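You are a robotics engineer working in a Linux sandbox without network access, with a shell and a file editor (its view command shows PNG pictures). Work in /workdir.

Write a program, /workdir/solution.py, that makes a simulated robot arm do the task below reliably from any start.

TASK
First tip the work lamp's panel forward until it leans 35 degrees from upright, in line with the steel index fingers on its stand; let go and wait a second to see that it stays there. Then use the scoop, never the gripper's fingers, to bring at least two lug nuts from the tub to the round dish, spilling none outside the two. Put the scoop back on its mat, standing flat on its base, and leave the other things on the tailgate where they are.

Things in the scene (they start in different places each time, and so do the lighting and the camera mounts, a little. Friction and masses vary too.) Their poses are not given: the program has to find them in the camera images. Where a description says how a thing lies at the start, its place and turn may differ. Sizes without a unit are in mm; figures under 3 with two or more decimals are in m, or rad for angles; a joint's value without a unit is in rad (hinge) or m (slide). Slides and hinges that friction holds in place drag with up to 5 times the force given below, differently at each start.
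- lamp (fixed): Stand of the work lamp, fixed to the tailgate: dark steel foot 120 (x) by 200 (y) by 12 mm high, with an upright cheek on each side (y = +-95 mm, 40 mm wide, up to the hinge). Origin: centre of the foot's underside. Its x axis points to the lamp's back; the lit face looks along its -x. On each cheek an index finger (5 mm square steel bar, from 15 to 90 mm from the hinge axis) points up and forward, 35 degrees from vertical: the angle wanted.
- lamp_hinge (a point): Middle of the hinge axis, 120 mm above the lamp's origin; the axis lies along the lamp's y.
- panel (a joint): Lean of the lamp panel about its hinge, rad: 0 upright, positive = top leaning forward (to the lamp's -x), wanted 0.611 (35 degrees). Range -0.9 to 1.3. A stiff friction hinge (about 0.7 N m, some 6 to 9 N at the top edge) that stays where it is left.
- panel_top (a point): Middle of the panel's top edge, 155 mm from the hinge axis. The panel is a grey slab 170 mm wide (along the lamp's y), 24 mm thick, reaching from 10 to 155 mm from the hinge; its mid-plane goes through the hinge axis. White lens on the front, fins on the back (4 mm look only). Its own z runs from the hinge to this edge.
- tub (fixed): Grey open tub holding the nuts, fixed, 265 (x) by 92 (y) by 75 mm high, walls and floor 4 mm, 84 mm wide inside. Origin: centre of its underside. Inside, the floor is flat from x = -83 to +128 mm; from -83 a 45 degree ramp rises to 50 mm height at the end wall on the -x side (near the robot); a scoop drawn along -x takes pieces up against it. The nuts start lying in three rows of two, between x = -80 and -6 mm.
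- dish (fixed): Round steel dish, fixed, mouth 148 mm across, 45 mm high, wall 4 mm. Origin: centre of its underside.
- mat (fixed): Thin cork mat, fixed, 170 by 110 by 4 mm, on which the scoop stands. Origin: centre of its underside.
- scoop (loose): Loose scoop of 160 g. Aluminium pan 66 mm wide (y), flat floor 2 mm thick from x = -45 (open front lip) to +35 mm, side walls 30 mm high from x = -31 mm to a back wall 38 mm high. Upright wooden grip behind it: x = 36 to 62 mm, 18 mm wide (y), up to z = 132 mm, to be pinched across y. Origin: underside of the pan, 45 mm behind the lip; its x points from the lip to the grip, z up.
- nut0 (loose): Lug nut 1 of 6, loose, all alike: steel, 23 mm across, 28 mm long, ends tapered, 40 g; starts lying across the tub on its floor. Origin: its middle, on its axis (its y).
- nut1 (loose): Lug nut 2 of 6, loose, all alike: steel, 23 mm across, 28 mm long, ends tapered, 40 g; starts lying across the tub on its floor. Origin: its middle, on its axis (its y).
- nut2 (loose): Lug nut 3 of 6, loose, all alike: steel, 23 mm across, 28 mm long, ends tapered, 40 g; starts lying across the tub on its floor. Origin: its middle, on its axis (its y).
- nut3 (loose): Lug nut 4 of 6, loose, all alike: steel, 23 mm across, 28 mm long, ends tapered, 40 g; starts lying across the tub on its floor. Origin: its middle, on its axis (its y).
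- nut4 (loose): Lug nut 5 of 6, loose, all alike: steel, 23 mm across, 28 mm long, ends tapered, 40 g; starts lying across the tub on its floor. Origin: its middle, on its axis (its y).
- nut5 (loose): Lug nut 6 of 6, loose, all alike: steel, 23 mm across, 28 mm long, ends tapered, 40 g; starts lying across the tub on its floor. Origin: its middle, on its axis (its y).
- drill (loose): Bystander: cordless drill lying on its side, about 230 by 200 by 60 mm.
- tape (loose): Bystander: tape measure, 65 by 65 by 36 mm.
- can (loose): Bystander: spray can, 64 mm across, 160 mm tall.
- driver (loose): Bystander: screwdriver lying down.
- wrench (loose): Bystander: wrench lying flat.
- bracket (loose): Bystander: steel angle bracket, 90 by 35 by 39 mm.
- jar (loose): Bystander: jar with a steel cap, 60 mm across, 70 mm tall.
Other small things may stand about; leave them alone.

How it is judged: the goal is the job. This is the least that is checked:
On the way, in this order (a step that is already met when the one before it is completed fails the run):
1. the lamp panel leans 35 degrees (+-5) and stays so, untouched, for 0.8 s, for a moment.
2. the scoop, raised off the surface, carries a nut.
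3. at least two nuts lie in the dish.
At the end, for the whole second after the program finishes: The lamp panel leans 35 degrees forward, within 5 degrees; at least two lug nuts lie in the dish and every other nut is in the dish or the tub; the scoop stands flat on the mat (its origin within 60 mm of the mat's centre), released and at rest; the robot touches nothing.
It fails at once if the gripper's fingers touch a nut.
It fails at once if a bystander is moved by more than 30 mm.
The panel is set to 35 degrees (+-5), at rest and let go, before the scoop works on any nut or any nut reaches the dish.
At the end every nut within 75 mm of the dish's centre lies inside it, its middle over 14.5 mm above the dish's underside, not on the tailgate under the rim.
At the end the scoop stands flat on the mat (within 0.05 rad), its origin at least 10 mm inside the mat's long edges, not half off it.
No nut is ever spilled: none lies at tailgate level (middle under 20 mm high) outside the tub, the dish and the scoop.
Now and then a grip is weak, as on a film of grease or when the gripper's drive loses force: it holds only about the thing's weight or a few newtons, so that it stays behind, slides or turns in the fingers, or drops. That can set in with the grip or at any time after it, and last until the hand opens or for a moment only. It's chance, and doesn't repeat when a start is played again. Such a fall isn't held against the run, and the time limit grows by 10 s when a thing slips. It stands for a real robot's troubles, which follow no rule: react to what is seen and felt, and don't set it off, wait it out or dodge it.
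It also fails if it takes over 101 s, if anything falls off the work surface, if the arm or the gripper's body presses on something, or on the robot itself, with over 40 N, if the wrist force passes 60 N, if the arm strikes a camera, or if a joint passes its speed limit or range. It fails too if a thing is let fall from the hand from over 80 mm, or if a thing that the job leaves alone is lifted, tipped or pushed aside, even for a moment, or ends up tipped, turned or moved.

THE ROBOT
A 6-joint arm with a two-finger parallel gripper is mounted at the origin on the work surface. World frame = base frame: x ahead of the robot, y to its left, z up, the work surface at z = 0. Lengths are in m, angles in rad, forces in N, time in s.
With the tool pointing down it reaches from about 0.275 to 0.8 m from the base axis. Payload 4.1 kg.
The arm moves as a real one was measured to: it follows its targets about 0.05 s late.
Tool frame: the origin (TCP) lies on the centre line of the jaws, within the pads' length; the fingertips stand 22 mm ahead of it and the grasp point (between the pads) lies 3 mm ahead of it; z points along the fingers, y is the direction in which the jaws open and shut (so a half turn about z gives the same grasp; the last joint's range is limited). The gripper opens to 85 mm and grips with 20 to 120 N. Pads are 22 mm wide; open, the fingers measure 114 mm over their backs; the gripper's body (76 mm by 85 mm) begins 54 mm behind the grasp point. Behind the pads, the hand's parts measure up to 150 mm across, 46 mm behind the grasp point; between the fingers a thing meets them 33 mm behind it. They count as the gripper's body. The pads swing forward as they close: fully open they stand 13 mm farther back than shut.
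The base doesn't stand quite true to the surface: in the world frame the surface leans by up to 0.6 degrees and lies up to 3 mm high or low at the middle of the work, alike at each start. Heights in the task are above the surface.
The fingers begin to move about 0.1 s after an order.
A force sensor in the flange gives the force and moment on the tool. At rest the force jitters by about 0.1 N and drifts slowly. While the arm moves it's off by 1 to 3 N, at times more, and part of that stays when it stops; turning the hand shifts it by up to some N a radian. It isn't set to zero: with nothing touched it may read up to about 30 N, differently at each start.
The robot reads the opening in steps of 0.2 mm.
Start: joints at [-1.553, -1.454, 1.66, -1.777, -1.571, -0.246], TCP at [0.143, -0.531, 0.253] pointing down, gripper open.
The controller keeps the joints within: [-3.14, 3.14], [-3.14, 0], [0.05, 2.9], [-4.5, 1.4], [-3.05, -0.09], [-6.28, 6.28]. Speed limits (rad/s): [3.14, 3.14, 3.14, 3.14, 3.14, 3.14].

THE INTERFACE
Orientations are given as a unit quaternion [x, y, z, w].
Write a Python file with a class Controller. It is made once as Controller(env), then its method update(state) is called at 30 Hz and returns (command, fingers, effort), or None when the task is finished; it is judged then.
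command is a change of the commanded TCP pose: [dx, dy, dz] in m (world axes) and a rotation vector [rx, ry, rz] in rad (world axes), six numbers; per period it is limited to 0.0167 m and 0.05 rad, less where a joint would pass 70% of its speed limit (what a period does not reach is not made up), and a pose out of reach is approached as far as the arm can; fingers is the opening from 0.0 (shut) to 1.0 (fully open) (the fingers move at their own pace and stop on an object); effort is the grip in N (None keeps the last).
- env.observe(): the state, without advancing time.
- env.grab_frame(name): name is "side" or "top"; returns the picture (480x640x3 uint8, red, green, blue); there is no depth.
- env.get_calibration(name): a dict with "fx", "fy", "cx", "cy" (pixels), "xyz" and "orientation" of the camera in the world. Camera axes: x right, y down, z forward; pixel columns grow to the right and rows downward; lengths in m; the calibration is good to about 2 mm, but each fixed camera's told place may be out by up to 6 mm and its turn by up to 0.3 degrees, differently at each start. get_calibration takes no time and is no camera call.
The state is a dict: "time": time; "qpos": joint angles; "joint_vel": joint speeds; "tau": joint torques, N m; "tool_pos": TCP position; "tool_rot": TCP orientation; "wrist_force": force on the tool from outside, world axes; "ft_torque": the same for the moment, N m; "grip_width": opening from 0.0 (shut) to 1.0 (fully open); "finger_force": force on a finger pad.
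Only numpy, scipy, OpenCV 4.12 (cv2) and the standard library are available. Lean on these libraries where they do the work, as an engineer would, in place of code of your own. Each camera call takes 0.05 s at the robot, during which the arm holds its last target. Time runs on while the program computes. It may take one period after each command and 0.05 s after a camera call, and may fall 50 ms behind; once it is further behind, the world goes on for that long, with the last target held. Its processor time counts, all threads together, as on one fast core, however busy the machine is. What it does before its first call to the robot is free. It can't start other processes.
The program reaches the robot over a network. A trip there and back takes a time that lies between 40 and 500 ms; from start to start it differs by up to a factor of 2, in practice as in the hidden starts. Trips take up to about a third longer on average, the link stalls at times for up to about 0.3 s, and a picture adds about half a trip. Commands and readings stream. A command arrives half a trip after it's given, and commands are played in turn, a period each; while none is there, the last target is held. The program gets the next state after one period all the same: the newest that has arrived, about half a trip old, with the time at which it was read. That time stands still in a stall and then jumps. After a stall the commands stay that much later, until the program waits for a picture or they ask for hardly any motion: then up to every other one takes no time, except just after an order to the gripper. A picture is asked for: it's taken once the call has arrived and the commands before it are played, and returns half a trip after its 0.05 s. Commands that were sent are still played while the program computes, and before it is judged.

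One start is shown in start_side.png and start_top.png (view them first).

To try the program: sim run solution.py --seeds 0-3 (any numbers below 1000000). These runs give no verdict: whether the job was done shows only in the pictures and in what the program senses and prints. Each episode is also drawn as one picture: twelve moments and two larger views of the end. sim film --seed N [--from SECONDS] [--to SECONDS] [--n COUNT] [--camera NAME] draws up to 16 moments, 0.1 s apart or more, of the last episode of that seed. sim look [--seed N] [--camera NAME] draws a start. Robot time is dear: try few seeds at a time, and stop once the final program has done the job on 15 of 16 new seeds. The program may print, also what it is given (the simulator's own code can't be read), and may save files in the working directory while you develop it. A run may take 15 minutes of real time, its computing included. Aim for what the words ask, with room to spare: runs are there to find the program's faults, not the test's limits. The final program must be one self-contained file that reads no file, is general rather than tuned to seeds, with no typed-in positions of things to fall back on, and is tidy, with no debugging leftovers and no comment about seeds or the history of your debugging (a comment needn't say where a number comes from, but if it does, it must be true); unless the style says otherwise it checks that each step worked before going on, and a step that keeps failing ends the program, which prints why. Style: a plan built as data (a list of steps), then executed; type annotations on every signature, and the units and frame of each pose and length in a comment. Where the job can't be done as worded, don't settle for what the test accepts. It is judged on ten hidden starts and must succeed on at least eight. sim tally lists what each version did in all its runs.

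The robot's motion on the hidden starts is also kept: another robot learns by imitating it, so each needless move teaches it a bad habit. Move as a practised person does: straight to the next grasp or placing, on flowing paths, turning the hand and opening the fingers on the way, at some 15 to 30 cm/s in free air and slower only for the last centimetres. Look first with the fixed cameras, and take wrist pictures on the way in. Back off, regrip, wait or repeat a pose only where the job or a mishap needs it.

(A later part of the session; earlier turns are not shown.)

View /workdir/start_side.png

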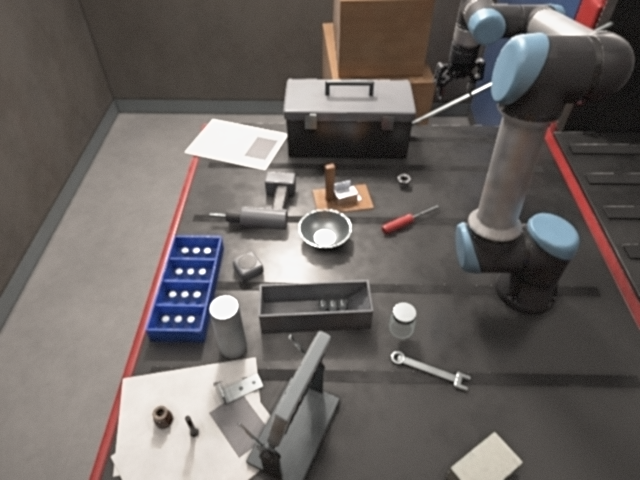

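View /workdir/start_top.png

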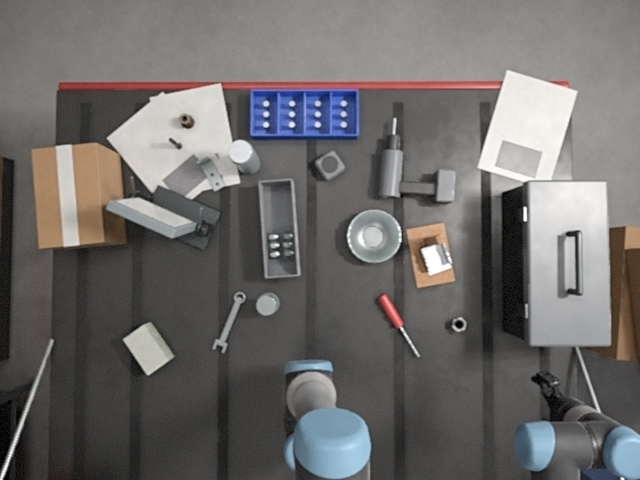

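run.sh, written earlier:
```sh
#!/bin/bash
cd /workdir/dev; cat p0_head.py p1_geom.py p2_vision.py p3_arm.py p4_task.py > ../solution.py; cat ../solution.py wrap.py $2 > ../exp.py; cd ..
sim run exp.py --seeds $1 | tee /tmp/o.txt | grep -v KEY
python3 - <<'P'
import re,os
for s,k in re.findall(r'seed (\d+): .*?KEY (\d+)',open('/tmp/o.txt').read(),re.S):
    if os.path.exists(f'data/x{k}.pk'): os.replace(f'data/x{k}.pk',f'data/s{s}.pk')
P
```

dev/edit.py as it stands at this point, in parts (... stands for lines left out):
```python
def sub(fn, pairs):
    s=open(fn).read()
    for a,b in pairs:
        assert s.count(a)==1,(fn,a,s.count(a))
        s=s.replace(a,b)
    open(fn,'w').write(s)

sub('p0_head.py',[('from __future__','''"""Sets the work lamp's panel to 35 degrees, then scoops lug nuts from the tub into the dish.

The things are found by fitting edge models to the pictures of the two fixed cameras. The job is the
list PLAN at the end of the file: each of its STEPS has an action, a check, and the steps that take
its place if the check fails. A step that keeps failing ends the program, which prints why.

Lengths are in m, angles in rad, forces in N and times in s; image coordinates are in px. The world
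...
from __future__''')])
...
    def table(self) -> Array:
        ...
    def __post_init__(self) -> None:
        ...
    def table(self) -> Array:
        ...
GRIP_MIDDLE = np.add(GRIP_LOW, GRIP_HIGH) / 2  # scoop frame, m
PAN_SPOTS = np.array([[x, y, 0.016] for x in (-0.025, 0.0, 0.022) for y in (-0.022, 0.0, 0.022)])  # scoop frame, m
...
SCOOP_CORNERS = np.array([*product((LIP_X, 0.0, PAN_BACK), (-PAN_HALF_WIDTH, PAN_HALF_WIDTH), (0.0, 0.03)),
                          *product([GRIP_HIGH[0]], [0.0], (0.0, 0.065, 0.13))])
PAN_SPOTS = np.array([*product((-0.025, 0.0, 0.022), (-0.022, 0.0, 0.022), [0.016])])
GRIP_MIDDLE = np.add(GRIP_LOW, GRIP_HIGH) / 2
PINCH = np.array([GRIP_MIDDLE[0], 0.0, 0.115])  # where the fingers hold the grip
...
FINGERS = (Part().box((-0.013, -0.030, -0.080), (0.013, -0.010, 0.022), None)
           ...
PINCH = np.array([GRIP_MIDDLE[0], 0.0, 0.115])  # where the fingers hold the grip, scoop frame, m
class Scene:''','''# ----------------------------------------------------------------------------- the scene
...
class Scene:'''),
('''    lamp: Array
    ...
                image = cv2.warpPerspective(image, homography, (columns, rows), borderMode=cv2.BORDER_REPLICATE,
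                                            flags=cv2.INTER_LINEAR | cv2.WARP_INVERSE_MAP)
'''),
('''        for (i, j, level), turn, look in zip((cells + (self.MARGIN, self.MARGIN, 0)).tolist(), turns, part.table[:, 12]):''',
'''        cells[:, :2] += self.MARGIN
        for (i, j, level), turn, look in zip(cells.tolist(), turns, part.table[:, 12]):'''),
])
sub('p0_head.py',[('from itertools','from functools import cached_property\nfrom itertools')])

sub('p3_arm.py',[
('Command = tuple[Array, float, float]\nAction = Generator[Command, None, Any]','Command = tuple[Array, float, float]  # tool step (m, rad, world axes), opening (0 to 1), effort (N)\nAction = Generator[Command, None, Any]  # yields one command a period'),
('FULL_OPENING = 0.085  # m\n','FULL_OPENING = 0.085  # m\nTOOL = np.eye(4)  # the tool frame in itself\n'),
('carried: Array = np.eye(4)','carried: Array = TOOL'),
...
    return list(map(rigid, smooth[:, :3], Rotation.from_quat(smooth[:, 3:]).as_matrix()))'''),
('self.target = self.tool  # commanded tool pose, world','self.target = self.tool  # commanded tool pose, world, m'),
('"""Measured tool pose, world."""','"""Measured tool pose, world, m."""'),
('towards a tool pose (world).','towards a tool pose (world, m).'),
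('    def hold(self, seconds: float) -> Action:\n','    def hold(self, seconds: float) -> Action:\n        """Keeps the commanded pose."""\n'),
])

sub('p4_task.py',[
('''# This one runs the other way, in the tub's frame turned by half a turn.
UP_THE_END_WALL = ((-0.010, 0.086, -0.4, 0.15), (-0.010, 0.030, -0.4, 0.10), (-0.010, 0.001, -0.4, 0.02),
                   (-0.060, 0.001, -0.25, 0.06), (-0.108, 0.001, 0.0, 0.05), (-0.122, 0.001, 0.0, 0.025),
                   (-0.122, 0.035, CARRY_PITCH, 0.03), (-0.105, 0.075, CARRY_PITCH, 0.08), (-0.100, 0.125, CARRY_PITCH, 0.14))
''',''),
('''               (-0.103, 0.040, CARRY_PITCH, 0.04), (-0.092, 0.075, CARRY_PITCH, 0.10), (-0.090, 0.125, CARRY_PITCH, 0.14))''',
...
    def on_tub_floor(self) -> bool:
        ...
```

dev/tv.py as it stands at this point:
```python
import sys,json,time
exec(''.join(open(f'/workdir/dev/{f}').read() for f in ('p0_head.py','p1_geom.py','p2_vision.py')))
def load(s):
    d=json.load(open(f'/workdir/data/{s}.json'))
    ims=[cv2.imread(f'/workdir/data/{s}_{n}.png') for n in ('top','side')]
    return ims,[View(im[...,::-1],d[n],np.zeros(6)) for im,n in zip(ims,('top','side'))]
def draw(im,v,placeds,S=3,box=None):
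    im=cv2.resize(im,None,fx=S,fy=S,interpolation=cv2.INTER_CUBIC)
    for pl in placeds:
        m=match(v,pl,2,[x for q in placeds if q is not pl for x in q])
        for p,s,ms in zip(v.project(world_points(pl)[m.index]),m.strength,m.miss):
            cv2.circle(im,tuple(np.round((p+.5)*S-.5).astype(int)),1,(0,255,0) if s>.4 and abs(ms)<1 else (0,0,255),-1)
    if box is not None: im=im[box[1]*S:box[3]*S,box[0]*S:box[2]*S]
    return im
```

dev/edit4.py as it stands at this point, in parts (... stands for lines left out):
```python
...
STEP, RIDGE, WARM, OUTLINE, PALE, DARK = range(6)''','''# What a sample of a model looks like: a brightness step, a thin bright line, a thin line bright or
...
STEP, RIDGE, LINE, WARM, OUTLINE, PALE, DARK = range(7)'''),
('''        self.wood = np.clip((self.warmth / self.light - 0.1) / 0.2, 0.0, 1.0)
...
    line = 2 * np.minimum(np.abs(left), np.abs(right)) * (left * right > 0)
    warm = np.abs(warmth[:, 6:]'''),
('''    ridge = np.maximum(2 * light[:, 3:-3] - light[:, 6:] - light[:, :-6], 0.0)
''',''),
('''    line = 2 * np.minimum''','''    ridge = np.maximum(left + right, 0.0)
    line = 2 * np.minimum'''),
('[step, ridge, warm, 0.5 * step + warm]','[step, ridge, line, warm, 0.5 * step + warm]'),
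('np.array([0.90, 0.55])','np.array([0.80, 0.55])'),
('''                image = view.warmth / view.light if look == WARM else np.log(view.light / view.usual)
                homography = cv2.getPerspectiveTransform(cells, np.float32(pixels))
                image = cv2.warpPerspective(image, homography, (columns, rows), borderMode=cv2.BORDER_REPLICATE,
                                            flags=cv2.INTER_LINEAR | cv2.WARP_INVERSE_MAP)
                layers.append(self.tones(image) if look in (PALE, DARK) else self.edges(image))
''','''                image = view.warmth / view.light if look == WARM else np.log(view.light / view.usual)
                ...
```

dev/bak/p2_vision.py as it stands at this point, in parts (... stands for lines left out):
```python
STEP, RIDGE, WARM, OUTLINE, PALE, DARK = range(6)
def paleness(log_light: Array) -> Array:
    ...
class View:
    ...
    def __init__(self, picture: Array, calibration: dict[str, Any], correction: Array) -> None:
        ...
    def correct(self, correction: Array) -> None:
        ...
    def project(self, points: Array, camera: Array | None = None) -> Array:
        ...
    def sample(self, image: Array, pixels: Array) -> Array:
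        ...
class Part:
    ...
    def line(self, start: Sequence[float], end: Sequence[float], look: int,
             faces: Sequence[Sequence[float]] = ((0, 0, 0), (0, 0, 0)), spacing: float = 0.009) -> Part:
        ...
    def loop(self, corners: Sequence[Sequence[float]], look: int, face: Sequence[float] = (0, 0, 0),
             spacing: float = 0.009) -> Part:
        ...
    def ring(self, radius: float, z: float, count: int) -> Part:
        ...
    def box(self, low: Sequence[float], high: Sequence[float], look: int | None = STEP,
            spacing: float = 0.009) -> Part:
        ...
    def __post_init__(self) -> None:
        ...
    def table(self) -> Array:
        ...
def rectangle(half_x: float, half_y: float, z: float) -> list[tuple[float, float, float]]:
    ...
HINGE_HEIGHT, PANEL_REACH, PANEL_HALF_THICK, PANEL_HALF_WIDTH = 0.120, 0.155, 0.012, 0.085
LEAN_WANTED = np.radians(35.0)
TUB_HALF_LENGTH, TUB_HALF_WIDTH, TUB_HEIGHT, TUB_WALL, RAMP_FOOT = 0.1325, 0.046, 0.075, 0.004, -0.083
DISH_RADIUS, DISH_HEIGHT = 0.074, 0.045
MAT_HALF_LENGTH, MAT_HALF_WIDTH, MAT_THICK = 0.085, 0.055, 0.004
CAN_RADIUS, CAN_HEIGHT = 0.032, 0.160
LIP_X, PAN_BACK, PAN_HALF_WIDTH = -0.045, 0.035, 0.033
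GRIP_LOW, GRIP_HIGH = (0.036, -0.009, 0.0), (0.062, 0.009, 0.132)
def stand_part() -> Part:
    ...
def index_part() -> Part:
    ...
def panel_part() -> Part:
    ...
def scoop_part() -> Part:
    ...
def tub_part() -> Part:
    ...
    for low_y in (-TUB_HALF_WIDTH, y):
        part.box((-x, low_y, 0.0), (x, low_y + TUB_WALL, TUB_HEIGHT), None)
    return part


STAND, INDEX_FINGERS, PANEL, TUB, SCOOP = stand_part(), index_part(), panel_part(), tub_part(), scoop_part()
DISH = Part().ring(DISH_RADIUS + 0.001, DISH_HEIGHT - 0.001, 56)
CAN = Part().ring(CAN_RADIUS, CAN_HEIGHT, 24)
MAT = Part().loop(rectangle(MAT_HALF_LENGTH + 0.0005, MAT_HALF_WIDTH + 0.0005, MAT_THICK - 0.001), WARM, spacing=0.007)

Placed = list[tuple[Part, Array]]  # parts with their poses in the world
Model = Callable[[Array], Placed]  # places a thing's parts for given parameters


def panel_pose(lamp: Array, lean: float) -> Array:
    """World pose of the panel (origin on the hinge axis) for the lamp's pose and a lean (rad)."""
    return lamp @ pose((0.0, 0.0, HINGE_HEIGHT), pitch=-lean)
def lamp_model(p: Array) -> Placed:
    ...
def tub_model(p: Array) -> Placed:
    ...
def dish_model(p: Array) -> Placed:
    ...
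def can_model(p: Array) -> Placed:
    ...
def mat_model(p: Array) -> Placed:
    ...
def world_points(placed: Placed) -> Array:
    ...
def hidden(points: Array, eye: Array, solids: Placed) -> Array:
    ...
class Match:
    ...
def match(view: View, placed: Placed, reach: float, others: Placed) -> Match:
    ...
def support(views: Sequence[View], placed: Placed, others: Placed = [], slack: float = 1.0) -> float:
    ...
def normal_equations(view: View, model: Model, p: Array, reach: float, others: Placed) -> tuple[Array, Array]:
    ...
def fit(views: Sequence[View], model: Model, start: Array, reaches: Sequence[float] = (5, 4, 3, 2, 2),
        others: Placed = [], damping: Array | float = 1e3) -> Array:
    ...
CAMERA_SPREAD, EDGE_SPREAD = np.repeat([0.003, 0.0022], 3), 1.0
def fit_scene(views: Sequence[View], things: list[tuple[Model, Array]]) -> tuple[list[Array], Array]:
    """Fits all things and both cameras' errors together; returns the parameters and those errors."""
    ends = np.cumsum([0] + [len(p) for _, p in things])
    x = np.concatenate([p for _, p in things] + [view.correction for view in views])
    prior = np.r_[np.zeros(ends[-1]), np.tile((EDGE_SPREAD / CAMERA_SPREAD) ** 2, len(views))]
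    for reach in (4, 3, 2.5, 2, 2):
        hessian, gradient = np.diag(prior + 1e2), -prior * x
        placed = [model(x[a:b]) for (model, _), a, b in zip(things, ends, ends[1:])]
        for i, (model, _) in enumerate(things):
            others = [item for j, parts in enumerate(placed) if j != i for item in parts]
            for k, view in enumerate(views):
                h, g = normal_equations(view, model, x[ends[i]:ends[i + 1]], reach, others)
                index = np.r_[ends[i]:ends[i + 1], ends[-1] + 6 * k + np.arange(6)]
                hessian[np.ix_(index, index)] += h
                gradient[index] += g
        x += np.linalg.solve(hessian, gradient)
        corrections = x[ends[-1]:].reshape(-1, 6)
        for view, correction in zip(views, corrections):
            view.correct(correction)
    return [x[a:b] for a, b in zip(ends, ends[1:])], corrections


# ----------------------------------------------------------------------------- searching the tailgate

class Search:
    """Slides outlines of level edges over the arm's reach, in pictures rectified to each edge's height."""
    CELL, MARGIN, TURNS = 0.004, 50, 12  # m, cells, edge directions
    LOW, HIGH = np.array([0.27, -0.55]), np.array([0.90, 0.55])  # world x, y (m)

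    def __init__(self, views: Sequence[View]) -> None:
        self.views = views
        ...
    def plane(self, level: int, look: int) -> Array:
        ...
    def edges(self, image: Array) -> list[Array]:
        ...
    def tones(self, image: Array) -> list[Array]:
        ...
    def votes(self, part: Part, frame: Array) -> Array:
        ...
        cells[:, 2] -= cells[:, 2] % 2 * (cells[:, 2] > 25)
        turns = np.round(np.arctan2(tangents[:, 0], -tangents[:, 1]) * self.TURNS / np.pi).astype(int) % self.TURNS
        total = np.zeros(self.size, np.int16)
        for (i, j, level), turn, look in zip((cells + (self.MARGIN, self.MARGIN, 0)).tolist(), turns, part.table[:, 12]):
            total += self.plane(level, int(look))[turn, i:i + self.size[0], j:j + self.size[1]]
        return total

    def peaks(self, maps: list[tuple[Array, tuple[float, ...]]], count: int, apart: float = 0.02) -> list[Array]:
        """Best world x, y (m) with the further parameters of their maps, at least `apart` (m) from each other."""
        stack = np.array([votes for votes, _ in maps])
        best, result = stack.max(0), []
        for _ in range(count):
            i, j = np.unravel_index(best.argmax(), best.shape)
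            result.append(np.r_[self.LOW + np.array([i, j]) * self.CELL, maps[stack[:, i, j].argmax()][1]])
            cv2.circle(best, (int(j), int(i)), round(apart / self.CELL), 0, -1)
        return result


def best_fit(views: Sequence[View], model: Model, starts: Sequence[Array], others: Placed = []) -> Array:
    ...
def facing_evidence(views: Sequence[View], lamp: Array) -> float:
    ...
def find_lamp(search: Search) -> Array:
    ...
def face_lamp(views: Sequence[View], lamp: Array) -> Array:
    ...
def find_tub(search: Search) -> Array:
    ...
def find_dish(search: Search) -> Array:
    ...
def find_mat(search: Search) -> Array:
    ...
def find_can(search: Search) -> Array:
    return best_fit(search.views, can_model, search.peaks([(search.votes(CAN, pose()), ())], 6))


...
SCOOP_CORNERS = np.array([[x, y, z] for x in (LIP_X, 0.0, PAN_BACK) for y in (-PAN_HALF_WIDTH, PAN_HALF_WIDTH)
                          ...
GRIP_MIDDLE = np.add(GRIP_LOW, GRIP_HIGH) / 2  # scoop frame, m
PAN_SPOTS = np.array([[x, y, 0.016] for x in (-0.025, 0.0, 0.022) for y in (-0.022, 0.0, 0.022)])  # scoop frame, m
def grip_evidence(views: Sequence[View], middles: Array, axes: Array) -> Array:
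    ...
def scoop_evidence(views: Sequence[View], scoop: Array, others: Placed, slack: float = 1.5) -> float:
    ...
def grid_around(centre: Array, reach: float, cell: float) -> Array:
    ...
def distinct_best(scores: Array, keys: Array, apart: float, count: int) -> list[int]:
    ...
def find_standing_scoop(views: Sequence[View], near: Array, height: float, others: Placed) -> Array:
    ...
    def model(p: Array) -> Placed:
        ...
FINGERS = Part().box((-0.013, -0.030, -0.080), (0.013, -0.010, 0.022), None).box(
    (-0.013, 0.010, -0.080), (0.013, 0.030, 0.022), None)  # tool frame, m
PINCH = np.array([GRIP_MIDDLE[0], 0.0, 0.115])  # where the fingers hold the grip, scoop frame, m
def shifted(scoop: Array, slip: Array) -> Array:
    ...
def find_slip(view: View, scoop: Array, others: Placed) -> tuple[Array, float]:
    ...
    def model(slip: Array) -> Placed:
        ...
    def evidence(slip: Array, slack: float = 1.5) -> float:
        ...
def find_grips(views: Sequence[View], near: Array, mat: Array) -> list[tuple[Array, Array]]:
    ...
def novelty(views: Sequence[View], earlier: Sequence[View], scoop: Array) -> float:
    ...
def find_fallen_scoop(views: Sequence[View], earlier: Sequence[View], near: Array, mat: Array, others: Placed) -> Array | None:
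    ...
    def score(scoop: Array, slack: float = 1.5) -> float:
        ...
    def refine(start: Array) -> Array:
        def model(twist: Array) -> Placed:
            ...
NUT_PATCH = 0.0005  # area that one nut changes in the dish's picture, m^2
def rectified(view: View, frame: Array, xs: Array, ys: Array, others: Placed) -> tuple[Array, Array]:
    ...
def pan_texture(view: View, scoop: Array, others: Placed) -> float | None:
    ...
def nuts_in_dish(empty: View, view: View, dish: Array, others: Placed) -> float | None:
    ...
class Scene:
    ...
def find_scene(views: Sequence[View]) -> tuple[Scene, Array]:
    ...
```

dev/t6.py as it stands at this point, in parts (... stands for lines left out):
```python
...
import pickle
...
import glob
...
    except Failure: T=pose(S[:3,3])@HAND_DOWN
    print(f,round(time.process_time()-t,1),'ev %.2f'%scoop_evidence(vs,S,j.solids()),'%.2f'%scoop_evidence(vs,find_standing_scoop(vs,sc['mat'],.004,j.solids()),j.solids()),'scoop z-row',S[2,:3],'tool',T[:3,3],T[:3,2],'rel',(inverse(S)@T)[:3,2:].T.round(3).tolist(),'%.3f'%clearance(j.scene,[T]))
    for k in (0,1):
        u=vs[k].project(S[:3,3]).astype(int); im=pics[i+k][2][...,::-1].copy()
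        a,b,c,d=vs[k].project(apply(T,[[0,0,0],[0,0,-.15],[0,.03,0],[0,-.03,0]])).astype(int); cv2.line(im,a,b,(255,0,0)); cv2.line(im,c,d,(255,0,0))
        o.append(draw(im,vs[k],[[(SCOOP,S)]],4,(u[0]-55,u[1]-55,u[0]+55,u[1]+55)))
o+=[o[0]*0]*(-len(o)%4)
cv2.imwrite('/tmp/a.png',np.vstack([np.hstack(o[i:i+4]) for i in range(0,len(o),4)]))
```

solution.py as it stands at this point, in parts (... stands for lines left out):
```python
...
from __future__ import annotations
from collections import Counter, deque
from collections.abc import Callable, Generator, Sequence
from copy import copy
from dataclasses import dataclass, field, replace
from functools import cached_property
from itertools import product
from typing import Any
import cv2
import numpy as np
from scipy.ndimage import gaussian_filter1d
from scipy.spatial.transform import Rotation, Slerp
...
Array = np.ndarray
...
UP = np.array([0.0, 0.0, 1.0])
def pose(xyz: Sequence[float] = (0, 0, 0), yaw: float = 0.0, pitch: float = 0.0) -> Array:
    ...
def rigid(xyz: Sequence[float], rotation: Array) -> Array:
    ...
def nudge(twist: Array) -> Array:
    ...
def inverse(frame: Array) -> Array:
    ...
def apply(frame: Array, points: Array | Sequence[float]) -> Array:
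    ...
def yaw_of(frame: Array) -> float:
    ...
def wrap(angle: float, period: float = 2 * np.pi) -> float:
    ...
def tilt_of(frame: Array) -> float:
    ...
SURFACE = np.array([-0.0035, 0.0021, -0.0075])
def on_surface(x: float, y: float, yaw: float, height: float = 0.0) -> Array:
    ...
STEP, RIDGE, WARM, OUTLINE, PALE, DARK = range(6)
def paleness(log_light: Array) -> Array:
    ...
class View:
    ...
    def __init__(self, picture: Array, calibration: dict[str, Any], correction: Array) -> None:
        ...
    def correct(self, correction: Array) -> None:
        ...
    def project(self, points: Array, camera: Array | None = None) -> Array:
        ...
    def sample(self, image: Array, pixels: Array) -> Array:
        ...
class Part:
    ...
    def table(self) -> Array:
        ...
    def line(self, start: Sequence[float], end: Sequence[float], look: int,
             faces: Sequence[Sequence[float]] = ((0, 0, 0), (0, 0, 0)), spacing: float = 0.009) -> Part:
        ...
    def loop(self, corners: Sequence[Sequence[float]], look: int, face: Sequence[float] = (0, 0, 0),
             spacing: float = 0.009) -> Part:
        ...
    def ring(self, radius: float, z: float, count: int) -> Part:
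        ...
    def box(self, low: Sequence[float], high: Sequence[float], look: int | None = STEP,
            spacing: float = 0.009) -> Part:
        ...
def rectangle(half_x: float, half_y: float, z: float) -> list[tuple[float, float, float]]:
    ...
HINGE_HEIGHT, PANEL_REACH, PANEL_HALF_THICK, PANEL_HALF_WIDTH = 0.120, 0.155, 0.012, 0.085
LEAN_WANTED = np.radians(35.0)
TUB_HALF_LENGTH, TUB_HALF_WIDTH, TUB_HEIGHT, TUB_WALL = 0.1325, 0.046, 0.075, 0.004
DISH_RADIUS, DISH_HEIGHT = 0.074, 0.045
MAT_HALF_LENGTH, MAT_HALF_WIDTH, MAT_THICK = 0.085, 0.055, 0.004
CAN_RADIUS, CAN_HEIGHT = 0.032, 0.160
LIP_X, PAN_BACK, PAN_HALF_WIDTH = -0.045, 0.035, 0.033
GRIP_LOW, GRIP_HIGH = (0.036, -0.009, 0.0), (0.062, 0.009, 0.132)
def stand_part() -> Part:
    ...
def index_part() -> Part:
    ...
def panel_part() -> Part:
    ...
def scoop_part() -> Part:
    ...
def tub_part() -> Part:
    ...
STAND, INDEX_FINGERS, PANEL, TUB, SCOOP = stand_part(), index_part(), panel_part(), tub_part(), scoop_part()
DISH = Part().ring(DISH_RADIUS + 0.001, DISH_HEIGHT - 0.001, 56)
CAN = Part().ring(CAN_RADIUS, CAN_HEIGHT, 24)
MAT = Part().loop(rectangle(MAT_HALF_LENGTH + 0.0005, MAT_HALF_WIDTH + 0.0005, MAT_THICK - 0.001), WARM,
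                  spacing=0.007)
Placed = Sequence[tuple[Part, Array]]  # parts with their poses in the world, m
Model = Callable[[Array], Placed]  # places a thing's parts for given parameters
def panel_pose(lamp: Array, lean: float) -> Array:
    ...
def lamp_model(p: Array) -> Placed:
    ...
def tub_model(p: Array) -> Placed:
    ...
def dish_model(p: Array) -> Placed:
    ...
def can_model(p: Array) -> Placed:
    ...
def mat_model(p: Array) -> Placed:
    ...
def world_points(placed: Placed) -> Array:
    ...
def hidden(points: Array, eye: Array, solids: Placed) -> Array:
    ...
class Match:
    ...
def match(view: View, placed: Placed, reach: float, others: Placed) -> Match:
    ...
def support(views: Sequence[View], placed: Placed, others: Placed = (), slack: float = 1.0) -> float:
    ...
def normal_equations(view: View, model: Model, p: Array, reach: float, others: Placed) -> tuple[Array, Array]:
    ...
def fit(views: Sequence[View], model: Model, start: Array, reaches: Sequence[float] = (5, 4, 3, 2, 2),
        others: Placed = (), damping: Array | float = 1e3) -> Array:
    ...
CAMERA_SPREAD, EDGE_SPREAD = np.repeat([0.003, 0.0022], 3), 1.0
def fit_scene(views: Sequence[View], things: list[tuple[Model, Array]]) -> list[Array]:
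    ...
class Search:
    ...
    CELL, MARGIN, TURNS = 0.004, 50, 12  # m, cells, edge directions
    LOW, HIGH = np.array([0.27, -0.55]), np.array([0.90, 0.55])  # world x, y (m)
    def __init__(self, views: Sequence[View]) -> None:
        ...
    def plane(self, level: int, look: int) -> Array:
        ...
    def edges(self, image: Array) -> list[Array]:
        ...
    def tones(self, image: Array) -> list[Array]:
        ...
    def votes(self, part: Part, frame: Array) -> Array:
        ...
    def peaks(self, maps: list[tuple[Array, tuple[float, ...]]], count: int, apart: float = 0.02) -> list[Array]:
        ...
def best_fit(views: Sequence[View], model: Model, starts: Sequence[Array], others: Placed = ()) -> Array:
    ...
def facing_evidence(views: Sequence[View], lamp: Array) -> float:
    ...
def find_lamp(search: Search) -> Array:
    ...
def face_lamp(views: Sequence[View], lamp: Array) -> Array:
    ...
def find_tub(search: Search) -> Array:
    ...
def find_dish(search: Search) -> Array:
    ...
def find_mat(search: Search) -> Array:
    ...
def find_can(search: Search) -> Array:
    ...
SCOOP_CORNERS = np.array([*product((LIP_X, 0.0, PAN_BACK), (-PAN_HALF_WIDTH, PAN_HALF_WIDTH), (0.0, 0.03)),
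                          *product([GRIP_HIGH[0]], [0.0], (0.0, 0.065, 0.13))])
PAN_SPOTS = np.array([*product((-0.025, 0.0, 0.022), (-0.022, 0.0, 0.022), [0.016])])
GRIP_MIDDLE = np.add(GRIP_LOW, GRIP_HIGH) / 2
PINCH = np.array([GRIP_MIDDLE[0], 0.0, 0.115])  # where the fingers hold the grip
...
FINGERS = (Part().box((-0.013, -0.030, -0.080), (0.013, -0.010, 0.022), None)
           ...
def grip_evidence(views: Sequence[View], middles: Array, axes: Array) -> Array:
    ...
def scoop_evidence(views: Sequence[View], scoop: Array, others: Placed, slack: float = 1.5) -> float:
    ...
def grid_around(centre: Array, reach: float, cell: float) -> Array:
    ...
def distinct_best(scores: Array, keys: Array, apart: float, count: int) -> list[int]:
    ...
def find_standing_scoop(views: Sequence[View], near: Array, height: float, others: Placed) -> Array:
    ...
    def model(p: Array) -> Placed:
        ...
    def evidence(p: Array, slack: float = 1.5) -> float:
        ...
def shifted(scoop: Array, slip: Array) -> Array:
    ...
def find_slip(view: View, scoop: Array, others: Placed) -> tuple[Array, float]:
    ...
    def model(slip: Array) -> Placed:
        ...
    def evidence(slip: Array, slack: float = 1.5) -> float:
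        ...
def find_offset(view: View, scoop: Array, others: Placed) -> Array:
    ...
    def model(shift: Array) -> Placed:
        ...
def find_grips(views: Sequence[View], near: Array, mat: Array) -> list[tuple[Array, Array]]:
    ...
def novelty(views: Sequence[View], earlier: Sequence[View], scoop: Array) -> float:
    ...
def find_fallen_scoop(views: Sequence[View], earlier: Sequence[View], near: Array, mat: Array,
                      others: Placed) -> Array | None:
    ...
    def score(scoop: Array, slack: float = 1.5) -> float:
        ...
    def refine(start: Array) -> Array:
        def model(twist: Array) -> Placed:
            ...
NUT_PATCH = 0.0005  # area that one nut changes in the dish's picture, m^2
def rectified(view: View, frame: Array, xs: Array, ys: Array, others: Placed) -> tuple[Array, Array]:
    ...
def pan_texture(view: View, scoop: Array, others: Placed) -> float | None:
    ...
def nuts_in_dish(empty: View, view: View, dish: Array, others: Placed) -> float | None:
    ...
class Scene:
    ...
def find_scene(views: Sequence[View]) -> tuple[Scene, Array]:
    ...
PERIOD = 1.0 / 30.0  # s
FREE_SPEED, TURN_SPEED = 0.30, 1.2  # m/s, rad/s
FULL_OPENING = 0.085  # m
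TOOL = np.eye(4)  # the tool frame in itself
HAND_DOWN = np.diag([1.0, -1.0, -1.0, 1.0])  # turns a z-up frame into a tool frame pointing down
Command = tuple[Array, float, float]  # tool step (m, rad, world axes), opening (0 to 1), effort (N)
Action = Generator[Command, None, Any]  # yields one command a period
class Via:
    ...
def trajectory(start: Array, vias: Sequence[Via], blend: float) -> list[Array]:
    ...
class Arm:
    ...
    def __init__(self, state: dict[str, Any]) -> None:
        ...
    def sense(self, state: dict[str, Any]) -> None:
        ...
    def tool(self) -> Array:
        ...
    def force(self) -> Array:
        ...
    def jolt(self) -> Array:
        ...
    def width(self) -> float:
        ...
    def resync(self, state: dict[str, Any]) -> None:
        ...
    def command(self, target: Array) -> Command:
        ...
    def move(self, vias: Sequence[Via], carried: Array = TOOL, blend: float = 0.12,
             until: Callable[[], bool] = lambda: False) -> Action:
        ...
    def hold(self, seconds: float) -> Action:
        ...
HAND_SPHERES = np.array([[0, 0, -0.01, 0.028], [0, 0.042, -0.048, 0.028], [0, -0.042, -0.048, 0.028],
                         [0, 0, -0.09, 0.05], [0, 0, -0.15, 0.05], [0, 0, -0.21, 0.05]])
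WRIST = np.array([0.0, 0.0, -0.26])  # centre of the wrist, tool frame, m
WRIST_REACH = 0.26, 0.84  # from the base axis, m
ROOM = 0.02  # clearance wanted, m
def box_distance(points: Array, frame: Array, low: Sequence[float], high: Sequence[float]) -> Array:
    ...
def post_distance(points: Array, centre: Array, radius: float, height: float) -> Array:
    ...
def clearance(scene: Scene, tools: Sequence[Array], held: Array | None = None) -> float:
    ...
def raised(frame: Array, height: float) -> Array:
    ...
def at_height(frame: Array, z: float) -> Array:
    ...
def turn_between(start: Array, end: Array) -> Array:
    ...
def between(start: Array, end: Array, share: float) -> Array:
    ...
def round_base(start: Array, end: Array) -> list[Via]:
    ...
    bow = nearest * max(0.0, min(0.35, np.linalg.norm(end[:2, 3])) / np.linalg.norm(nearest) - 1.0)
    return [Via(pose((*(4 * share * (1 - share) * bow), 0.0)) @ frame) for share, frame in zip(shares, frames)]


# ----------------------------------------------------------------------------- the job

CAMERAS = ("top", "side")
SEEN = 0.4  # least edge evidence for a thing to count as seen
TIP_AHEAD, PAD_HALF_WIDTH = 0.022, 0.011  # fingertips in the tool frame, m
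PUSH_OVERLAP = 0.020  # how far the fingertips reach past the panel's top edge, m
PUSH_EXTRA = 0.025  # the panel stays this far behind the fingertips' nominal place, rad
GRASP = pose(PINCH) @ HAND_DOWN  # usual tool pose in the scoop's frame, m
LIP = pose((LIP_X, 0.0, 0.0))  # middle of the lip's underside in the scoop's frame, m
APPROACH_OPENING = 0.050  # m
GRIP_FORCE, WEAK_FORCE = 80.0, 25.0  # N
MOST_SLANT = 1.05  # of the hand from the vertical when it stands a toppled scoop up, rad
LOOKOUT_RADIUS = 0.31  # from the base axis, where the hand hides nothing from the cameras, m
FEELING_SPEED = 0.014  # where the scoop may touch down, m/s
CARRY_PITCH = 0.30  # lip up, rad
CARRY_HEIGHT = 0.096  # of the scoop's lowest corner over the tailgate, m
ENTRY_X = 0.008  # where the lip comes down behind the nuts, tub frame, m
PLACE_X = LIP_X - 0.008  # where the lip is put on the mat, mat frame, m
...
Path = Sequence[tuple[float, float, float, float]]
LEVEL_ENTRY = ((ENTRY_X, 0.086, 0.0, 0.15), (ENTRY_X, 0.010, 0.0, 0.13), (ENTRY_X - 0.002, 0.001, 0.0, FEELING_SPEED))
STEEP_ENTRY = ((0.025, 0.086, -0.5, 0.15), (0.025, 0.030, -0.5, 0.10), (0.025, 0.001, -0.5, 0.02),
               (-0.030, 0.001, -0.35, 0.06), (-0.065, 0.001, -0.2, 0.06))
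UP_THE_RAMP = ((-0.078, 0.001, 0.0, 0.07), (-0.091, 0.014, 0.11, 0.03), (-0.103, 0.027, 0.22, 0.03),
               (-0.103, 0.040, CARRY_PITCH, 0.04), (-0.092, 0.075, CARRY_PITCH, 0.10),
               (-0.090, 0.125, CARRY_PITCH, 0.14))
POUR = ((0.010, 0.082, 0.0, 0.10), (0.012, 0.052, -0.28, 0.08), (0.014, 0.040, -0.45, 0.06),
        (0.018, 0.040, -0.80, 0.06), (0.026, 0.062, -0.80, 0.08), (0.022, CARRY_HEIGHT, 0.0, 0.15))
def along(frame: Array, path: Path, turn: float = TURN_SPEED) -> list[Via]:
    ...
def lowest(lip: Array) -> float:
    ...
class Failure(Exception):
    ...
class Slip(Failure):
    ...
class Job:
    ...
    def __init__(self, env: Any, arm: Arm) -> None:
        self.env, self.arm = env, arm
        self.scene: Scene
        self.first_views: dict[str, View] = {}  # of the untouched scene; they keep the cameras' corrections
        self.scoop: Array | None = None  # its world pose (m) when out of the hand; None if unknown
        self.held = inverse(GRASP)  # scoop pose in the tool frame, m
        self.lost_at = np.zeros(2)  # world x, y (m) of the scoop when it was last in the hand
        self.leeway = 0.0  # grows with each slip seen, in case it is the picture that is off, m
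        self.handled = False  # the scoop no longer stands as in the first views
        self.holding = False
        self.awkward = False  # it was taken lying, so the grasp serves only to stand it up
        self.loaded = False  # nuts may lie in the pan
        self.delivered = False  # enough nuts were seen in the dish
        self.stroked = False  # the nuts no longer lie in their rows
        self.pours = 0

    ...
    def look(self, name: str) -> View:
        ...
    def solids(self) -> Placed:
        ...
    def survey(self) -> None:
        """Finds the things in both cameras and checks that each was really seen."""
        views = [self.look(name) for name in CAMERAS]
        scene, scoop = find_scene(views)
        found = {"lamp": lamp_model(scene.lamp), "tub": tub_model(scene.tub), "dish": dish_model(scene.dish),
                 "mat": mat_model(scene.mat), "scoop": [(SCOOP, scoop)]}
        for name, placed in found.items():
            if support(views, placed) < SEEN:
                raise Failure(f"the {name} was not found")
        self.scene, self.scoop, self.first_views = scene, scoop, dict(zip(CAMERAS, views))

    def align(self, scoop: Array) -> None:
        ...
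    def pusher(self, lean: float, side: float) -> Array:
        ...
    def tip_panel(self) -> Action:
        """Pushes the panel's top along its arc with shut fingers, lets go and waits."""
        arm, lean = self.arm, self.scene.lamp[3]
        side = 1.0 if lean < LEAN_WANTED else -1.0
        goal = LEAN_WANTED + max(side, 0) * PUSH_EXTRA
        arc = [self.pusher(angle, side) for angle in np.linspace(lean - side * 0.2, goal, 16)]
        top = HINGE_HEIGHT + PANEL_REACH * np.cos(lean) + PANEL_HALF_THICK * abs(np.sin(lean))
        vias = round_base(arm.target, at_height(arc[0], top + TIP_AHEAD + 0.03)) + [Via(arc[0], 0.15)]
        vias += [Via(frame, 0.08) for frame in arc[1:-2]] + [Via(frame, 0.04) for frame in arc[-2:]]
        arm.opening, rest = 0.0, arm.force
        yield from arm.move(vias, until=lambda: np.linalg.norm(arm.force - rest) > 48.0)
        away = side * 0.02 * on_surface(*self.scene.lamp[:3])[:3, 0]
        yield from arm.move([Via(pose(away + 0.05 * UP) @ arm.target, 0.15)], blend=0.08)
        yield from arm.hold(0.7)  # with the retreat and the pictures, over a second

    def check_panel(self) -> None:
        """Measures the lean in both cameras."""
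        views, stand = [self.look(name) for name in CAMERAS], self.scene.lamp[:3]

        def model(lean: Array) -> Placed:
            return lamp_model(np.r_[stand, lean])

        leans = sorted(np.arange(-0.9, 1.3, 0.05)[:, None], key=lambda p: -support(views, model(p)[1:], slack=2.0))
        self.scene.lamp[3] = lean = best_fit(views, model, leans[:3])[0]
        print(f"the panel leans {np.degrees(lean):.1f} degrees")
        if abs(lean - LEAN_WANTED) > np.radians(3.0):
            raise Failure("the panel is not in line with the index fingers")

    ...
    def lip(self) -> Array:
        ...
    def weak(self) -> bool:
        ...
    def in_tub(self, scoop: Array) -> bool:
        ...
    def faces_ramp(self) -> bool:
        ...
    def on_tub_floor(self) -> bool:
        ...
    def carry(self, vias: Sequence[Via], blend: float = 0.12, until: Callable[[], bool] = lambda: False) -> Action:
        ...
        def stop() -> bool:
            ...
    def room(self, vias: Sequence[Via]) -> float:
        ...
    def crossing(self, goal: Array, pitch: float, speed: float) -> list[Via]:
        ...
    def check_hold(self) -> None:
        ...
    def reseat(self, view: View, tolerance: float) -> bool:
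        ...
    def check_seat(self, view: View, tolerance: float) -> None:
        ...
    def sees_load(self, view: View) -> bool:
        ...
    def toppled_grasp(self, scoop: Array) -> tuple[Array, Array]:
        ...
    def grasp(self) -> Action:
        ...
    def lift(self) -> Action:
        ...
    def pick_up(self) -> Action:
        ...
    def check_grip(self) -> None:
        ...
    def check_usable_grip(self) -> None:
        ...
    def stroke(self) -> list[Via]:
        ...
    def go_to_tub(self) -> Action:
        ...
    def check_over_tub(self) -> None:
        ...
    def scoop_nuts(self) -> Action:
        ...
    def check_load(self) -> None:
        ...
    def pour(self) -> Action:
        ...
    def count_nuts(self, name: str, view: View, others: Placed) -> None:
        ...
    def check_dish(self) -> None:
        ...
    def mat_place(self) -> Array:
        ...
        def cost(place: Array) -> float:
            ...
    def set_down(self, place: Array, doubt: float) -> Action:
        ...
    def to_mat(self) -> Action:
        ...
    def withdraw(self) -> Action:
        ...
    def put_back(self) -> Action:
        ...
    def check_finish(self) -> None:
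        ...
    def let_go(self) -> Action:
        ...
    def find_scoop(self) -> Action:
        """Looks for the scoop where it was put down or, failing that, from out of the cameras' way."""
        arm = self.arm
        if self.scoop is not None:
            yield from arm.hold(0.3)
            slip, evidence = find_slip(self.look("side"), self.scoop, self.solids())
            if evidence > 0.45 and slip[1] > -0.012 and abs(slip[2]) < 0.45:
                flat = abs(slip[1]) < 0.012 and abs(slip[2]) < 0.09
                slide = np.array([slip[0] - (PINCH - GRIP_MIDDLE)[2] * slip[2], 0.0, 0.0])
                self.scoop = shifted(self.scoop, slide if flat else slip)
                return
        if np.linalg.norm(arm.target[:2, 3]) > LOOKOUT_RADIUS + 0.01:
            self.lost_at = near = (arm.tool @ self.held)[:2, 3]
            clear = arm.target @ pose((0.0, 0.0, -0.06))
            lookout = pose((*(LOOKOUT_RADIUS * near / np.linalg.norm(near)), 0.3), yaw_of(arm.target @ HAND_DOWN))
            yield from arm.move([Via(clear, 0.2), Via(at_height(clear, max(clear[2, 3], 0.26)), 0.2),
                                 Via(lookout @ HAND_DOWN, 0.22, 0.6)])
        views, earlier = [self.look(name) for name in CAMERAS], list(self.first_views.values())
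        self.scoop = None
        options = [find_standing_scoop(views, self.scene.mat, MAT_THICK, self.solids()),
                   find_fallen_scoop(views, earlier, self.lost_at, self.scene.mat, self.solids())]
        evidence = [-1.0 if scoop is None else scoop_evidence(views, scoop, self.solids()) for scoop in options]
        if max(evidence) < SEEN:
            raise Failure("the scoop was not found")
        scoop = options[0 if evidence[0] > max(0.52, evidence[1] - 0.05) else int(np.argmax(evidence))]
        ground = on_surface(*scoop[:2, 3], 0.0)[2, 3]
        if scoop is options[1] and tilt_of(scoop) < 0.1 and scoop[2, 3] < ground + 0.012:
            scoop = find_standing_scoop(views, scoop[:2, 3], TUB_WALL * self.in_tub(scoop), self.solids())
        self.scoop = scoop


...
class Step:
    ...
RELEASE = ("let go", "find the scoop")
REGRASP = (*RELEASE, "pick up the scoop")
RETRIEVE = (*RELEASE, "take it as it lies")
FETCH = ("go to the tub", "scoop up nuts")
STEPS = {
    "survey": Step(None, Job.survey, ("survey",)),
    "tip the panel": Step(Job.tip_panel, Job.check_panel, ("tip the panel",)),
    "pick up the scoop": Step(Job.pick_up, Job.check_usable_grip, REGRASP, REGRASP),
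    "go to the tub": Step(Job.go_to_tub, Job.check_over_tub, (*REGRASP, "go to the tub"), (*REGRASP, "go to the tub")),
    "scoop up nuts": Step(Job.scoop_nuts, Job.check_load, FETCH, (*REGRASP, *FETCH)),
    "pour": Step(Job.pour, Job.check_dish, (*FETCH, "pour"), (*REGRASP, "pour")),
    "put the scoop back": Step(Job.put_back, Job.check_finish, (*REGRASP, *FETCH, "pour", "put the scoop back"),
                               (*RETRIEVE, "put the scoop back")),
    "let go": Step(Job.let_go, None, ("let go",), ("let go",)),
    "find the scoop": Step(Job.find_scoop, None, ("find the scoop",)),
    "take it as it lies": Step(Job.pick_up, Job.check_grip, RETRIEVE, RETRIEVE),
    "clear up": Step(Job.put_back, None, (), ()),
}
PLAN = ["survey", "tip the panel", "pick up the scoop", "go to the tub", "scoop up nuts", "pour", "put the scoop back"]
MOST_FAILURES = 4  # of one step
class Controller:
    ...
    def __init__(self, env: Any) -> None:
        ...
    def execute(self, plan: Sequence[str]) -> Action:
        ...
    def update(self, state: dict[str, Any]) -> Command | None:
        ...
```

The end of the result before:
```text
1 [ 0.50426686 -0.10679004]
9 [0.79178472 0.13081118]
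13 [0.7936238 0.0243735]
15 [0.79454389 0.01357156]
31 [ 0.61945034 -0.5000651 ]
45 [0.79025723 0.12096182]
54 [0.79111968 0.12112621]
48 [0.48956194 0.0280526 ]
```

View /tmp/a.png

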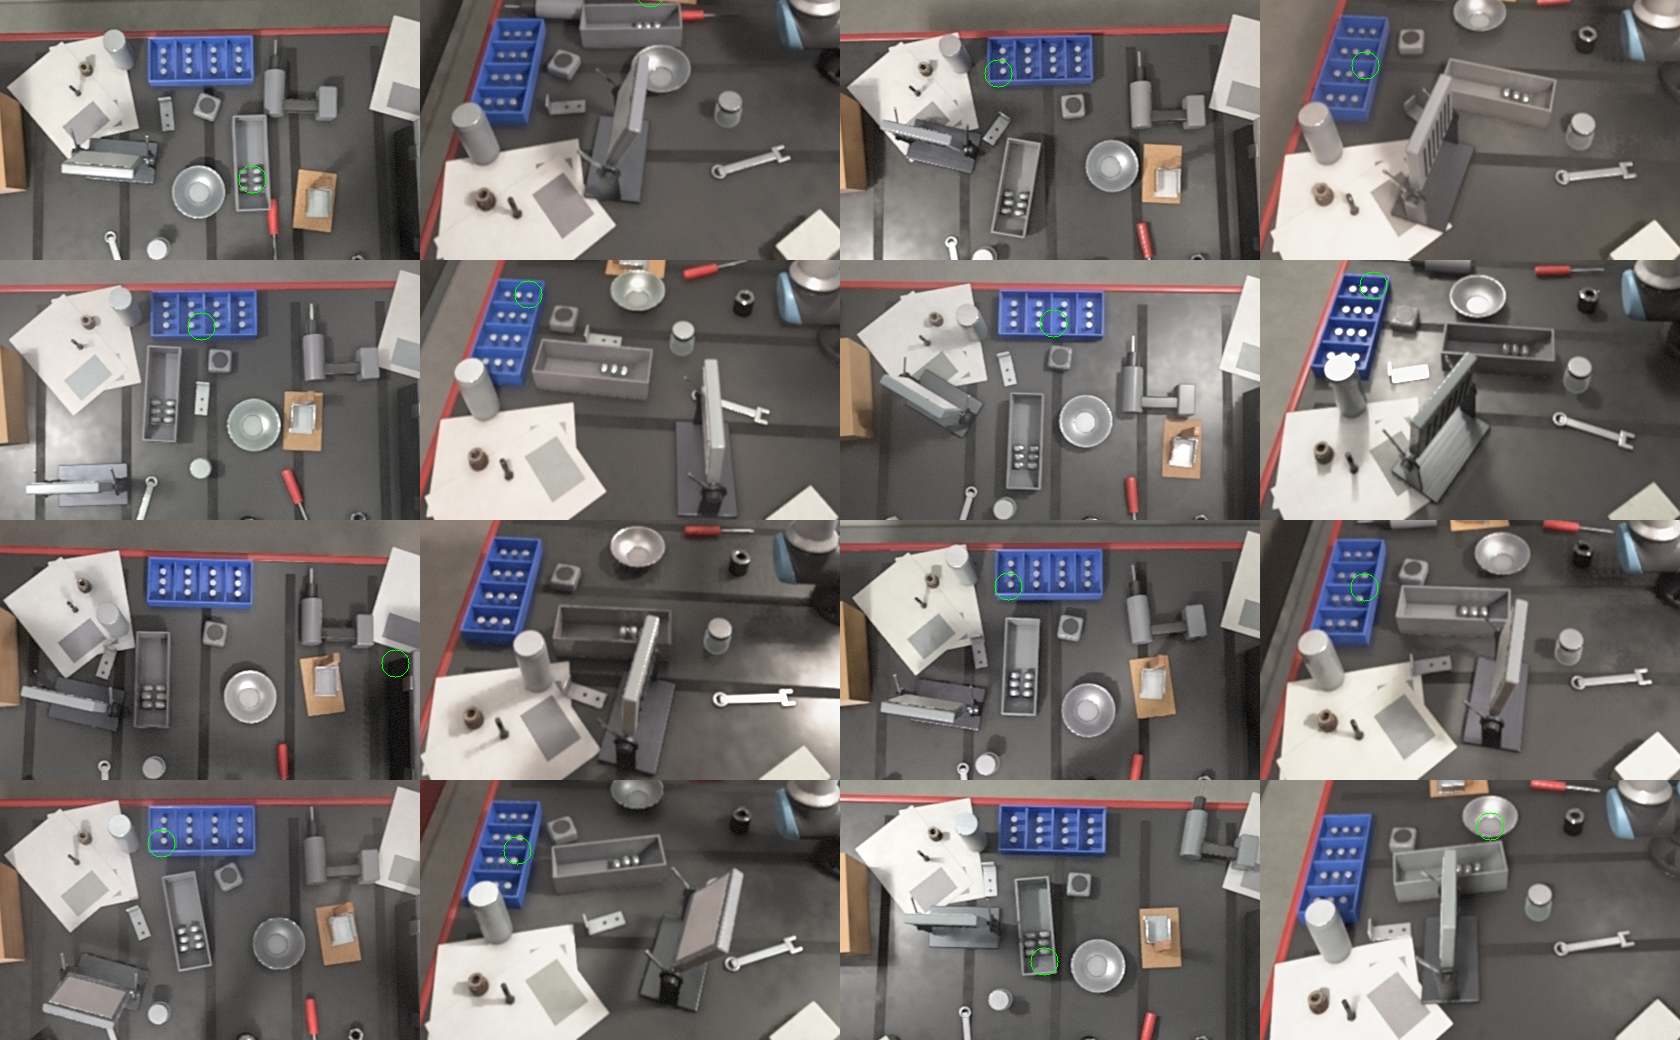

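```bash
cd /workdir/dev; cat > edit6.py <<'E'
exec(open('edit.py').read().split("sub('p0_head.py'")[0])
sub('p2_vision.py',[
('np.array([0.80, 0.55])','np.array([0.90, 0.55])'),
('over the arm\'s reach, in pictures','over the tailgate, in pictures'),
('''    def peaks(self, maps: list[tuple[Array, tuple[float, ...]]], count: int, apart: float = 0.02) -> list[Array]:
        """Best world x, y (m) with the further parameters of their maps, at least `apart` (m) from each other."""
        stack = np.array([votes for votes, _ in maps])
        best, result = stack.max(0), []
''','''    def peaks(self, maps: list[tuple[Array, tuple[float, ...]]], count: int, apart: float = 0.02,
              reach: float = 0.8) -> list[Array]:
        """Best world x, y (m) within `reach` (m) of the base and `apart` (m), with their maps' further parameters."""
        stack = np.array([votes for votes, _ in maps])
        radii = np.linalg.norm(self.grid[self.MARGIN:-self.MARGIN, self.MARGIN:-self.MARGIN], axis=-1)
        best, result = stack.max(0) * (radii < reach), []
'''),
('''    return best_fit(search.views, can_model, search.peaks([(search.votes(CAN, pose()), ())], 6))
''','''    def evidence(p: Array) -> float:
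        total = 0.0
        for view in search.views:
            x, y = view.camera[:2, 3] - p
            flanks = [(CAN_FLANKS, on_surface(*p, np.arctan2(y, x)))]
            total += support([view], can_model(p), slack=1.5) + support([view], flanks, slack=1.5)
        return total

    starts = search.peaks([(search.votes(CAN, pose()), ())], 16, reach=np.inf)
    return max((fit(search.views, can_model, start, (4, 2.5)) for start in starts), key=evidence)
'''),
('''CAN = Part().ring(CAN_RADIUS, CAN_HEIGHT, 24)
''','''CAN = Part().ring(CAN_RADIUS, CAN_HEIGHT, 24)
CAN_FLANKS = (Part().line((0.0, -CAN_RADIUS, 0.0), (0.0, -CAN_RADIUS, CAN_HEIGHT), STEP)  # as seen from its +x
              .line((0.0, CAN_RADIUS, 0.0), (0.0, CAN_RADIUS, CAN_HEIGHT), STEP))
'''),
])
E
python3 edit6.py; cat > t18.py <<'E'
exec(open('tv.py').read())
from multiprocessing import Pool
def one(s):
    ims,vs=load(s); t=time.process_time(); S,sc=find_scene(vs); t=time.process_time()-t
    u=vs[1].project(on_surface(*S.can,0,.1)[:3,3]).astype(int); a=cv2.getRectSubPix(ims[1],(110,110),tuple(map(float,u))); cv2.putText(a,str(s),(2,12),0,.45,(0,255,255))
    pl=[lamp_model(S.lamp),tub_model(S.tub),dish_model(S.dish),mat_model(S.mat),[(SCOOP,sc)]]
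    return a,[support(vs,p) for p in pl]+[t,S.lamp[2]],S.can
R=Pool(4).map(one,eval(sys.argv[1])); o=[r[0] for r in R]; o+=[o[0]*0]*(-len(o)%11)
A=np.array([r[1] for r in R]); print(A.min(0).round(2),A.max(0).round(2)); C=np.array([r[2] for r in R]); print(C.min(0),C.max(0))
cv2.imwrite('/tmp/a.png',np.vstack([np.hstack(o[i:i+11]) for i in range(0,len(o),11)]))
E
python3 t18.py "[110,*range(64)]"
```

View /tmp/a.png

```text
[0.57 0.81 0.86 0.63 0.57 2.02 2.51] [0.75 0.96 0.96 0.85 0.74 2.55 3.74]
[ 0.61909999 -0.01348099] [0.87848661 0.26076633]
```

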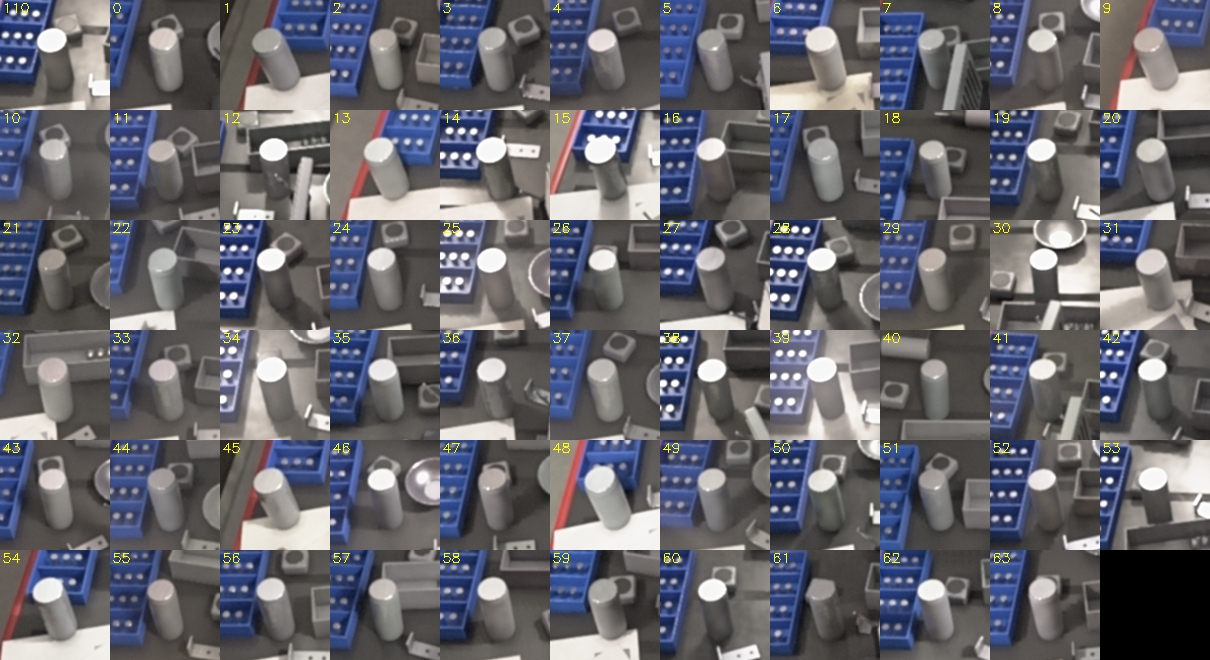

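```bash
cd /workdir/dev; cat > edit7.py <<'E'
exec(open('edit.py').read().split("sub('p0_head.py'")[0])
sub('p4_task.py',[
('''SEEN = 0.4  # least edge evidence for a thing to count as seen
''','''# Least edge evidence (0 to 1) for a thing to count as seen.
SEEN = {"lamp": 0.5, "tub": 0.65, "dish": 0.65, "mat": 0.45, "scoop": 0.4}
'''),
('support(views, placed) < SEEN:','support(views, placed) < SEEN[name]:'),
('max(evidence) < SEEN:','max(evidence) < SEEN["scoop"]:'),
('goal = LEAN_WANTED + max(side, 0) * PUSH_EXTRA','goal = self.aim + max(side, 0) * PUSH_EXTRA'),
('''        self.scoop: Array | None = None''','''        self.aim = LEAN_WANTED  # lean to push the panel to, allowing for earlier misses, rad
        self.scoop: Array | None = None'''),
('''        if abs(lean - LEAN_WANTED) > np.radians(3.0):
''','''        miss = lean - LEAN_WANTED
        if abs(miss) > np.radians(3.0):
            if abs(miss) < np.radians(8.0):  # about what a misplaced stand can account for
                self.aim -= miss
'''),
])
E
python3 edit7.py
cat > hook.py <<'E'
_survey=Job.survey
def _s(self):
    _survey(self); self.aim-=0.03
STEPS['survey']=Step(None,_s,('survey',))
E
cd ..; dev/run.sh 104 hook.py; awk 'length>120' solution.py; md5sum solution.py;  sim run solution.py --seeds 110,112-114
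```

```text
seed 104: ran (37.87 s, 2.27 s of it while the program computed)
  peaks (forces smoothed over 0.04 s; joint_speed as a share of its limit): {'wrist_N': 12.74, 'joint_speed': 0.29}
  printed:
    the panel leans 30.4 degrees
    10.2 s, tip the panel: the panel is not in line with the index fingers
    the panel leans 35.2 degrees
      . find_offset [0.5 1.9]
      . find_slip [ 2.9 -1.8  2.2] 0.77
      . find_slip [ 1.5 -2.2  1.9] 0.69
      . find_slip [ 3.7 -9.1  2.9] 0.53
      . pan_texture 0.115
      . find_slip [ 0.7 -1.4  0.5] 0.66
    about 4.9 nuts lie in the dish
      . find_slip [-3.9  1.2 -1.6] 0.81
seed 104 drawn, picture: /workdir/pics/film_108_104.png
1 run
84cf842ba46a25c2503882adea60ec50  solution.py
seed 110: ran (36.58 s, 2.09 s of it while the program computed)
  peaks (forces smoothed over 0.04 s; joint_speed as a share of its limit): {'wrist_N': 10.39, 'joint_speed': 0.29}
  printed:
    the panel leans 34.1 degrees
    about 5.6 nuts lie in the dish
seed 112: ran (36.29 s, 2.22 s of it while the program computed)
  peaks (forces smoothed over 0.04 s; joint_speed as a share of its limit): {'wrist_N': 11.47, 'joint_speed': 0.28}
  printed:
    the panel leans 34.6 degrees
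    about 4.8 nuts lie in the dish
seed 113: ran (34.55 s, 2.03 s of it while the program computed)
  peaks (forces smoothed over 0.04 s; joint_speed as a share of its limit): {'wrist_N': 7.91, 'joint_speed': 0.29}
  printed:
    the panel leans 37.1 degrees
    about 5.3 nuts lie in the dish
seed 114: ran (36.65 s, 2.16 s of it while the program computed)
  peaks (forces smoothed over 0.04 s; joint_speed as a share of its limit): {'wrist_N': 23.46, 'joint_speed': 0.36}
  printed:
    the panel leans 35.1 degrees
    about 4.7 nuts lie in the dish
seed 110 drawn, picture: /workdir/pics/film_112_110.png
seed 112 drawn, picture: /workdir/pics/film_112_112.png
seed 113 drawn, picture: /workdir/pics/film_112_113.png
seed 114 drawn, picture: /workdir/pics/film_112_114.png
4 run
```

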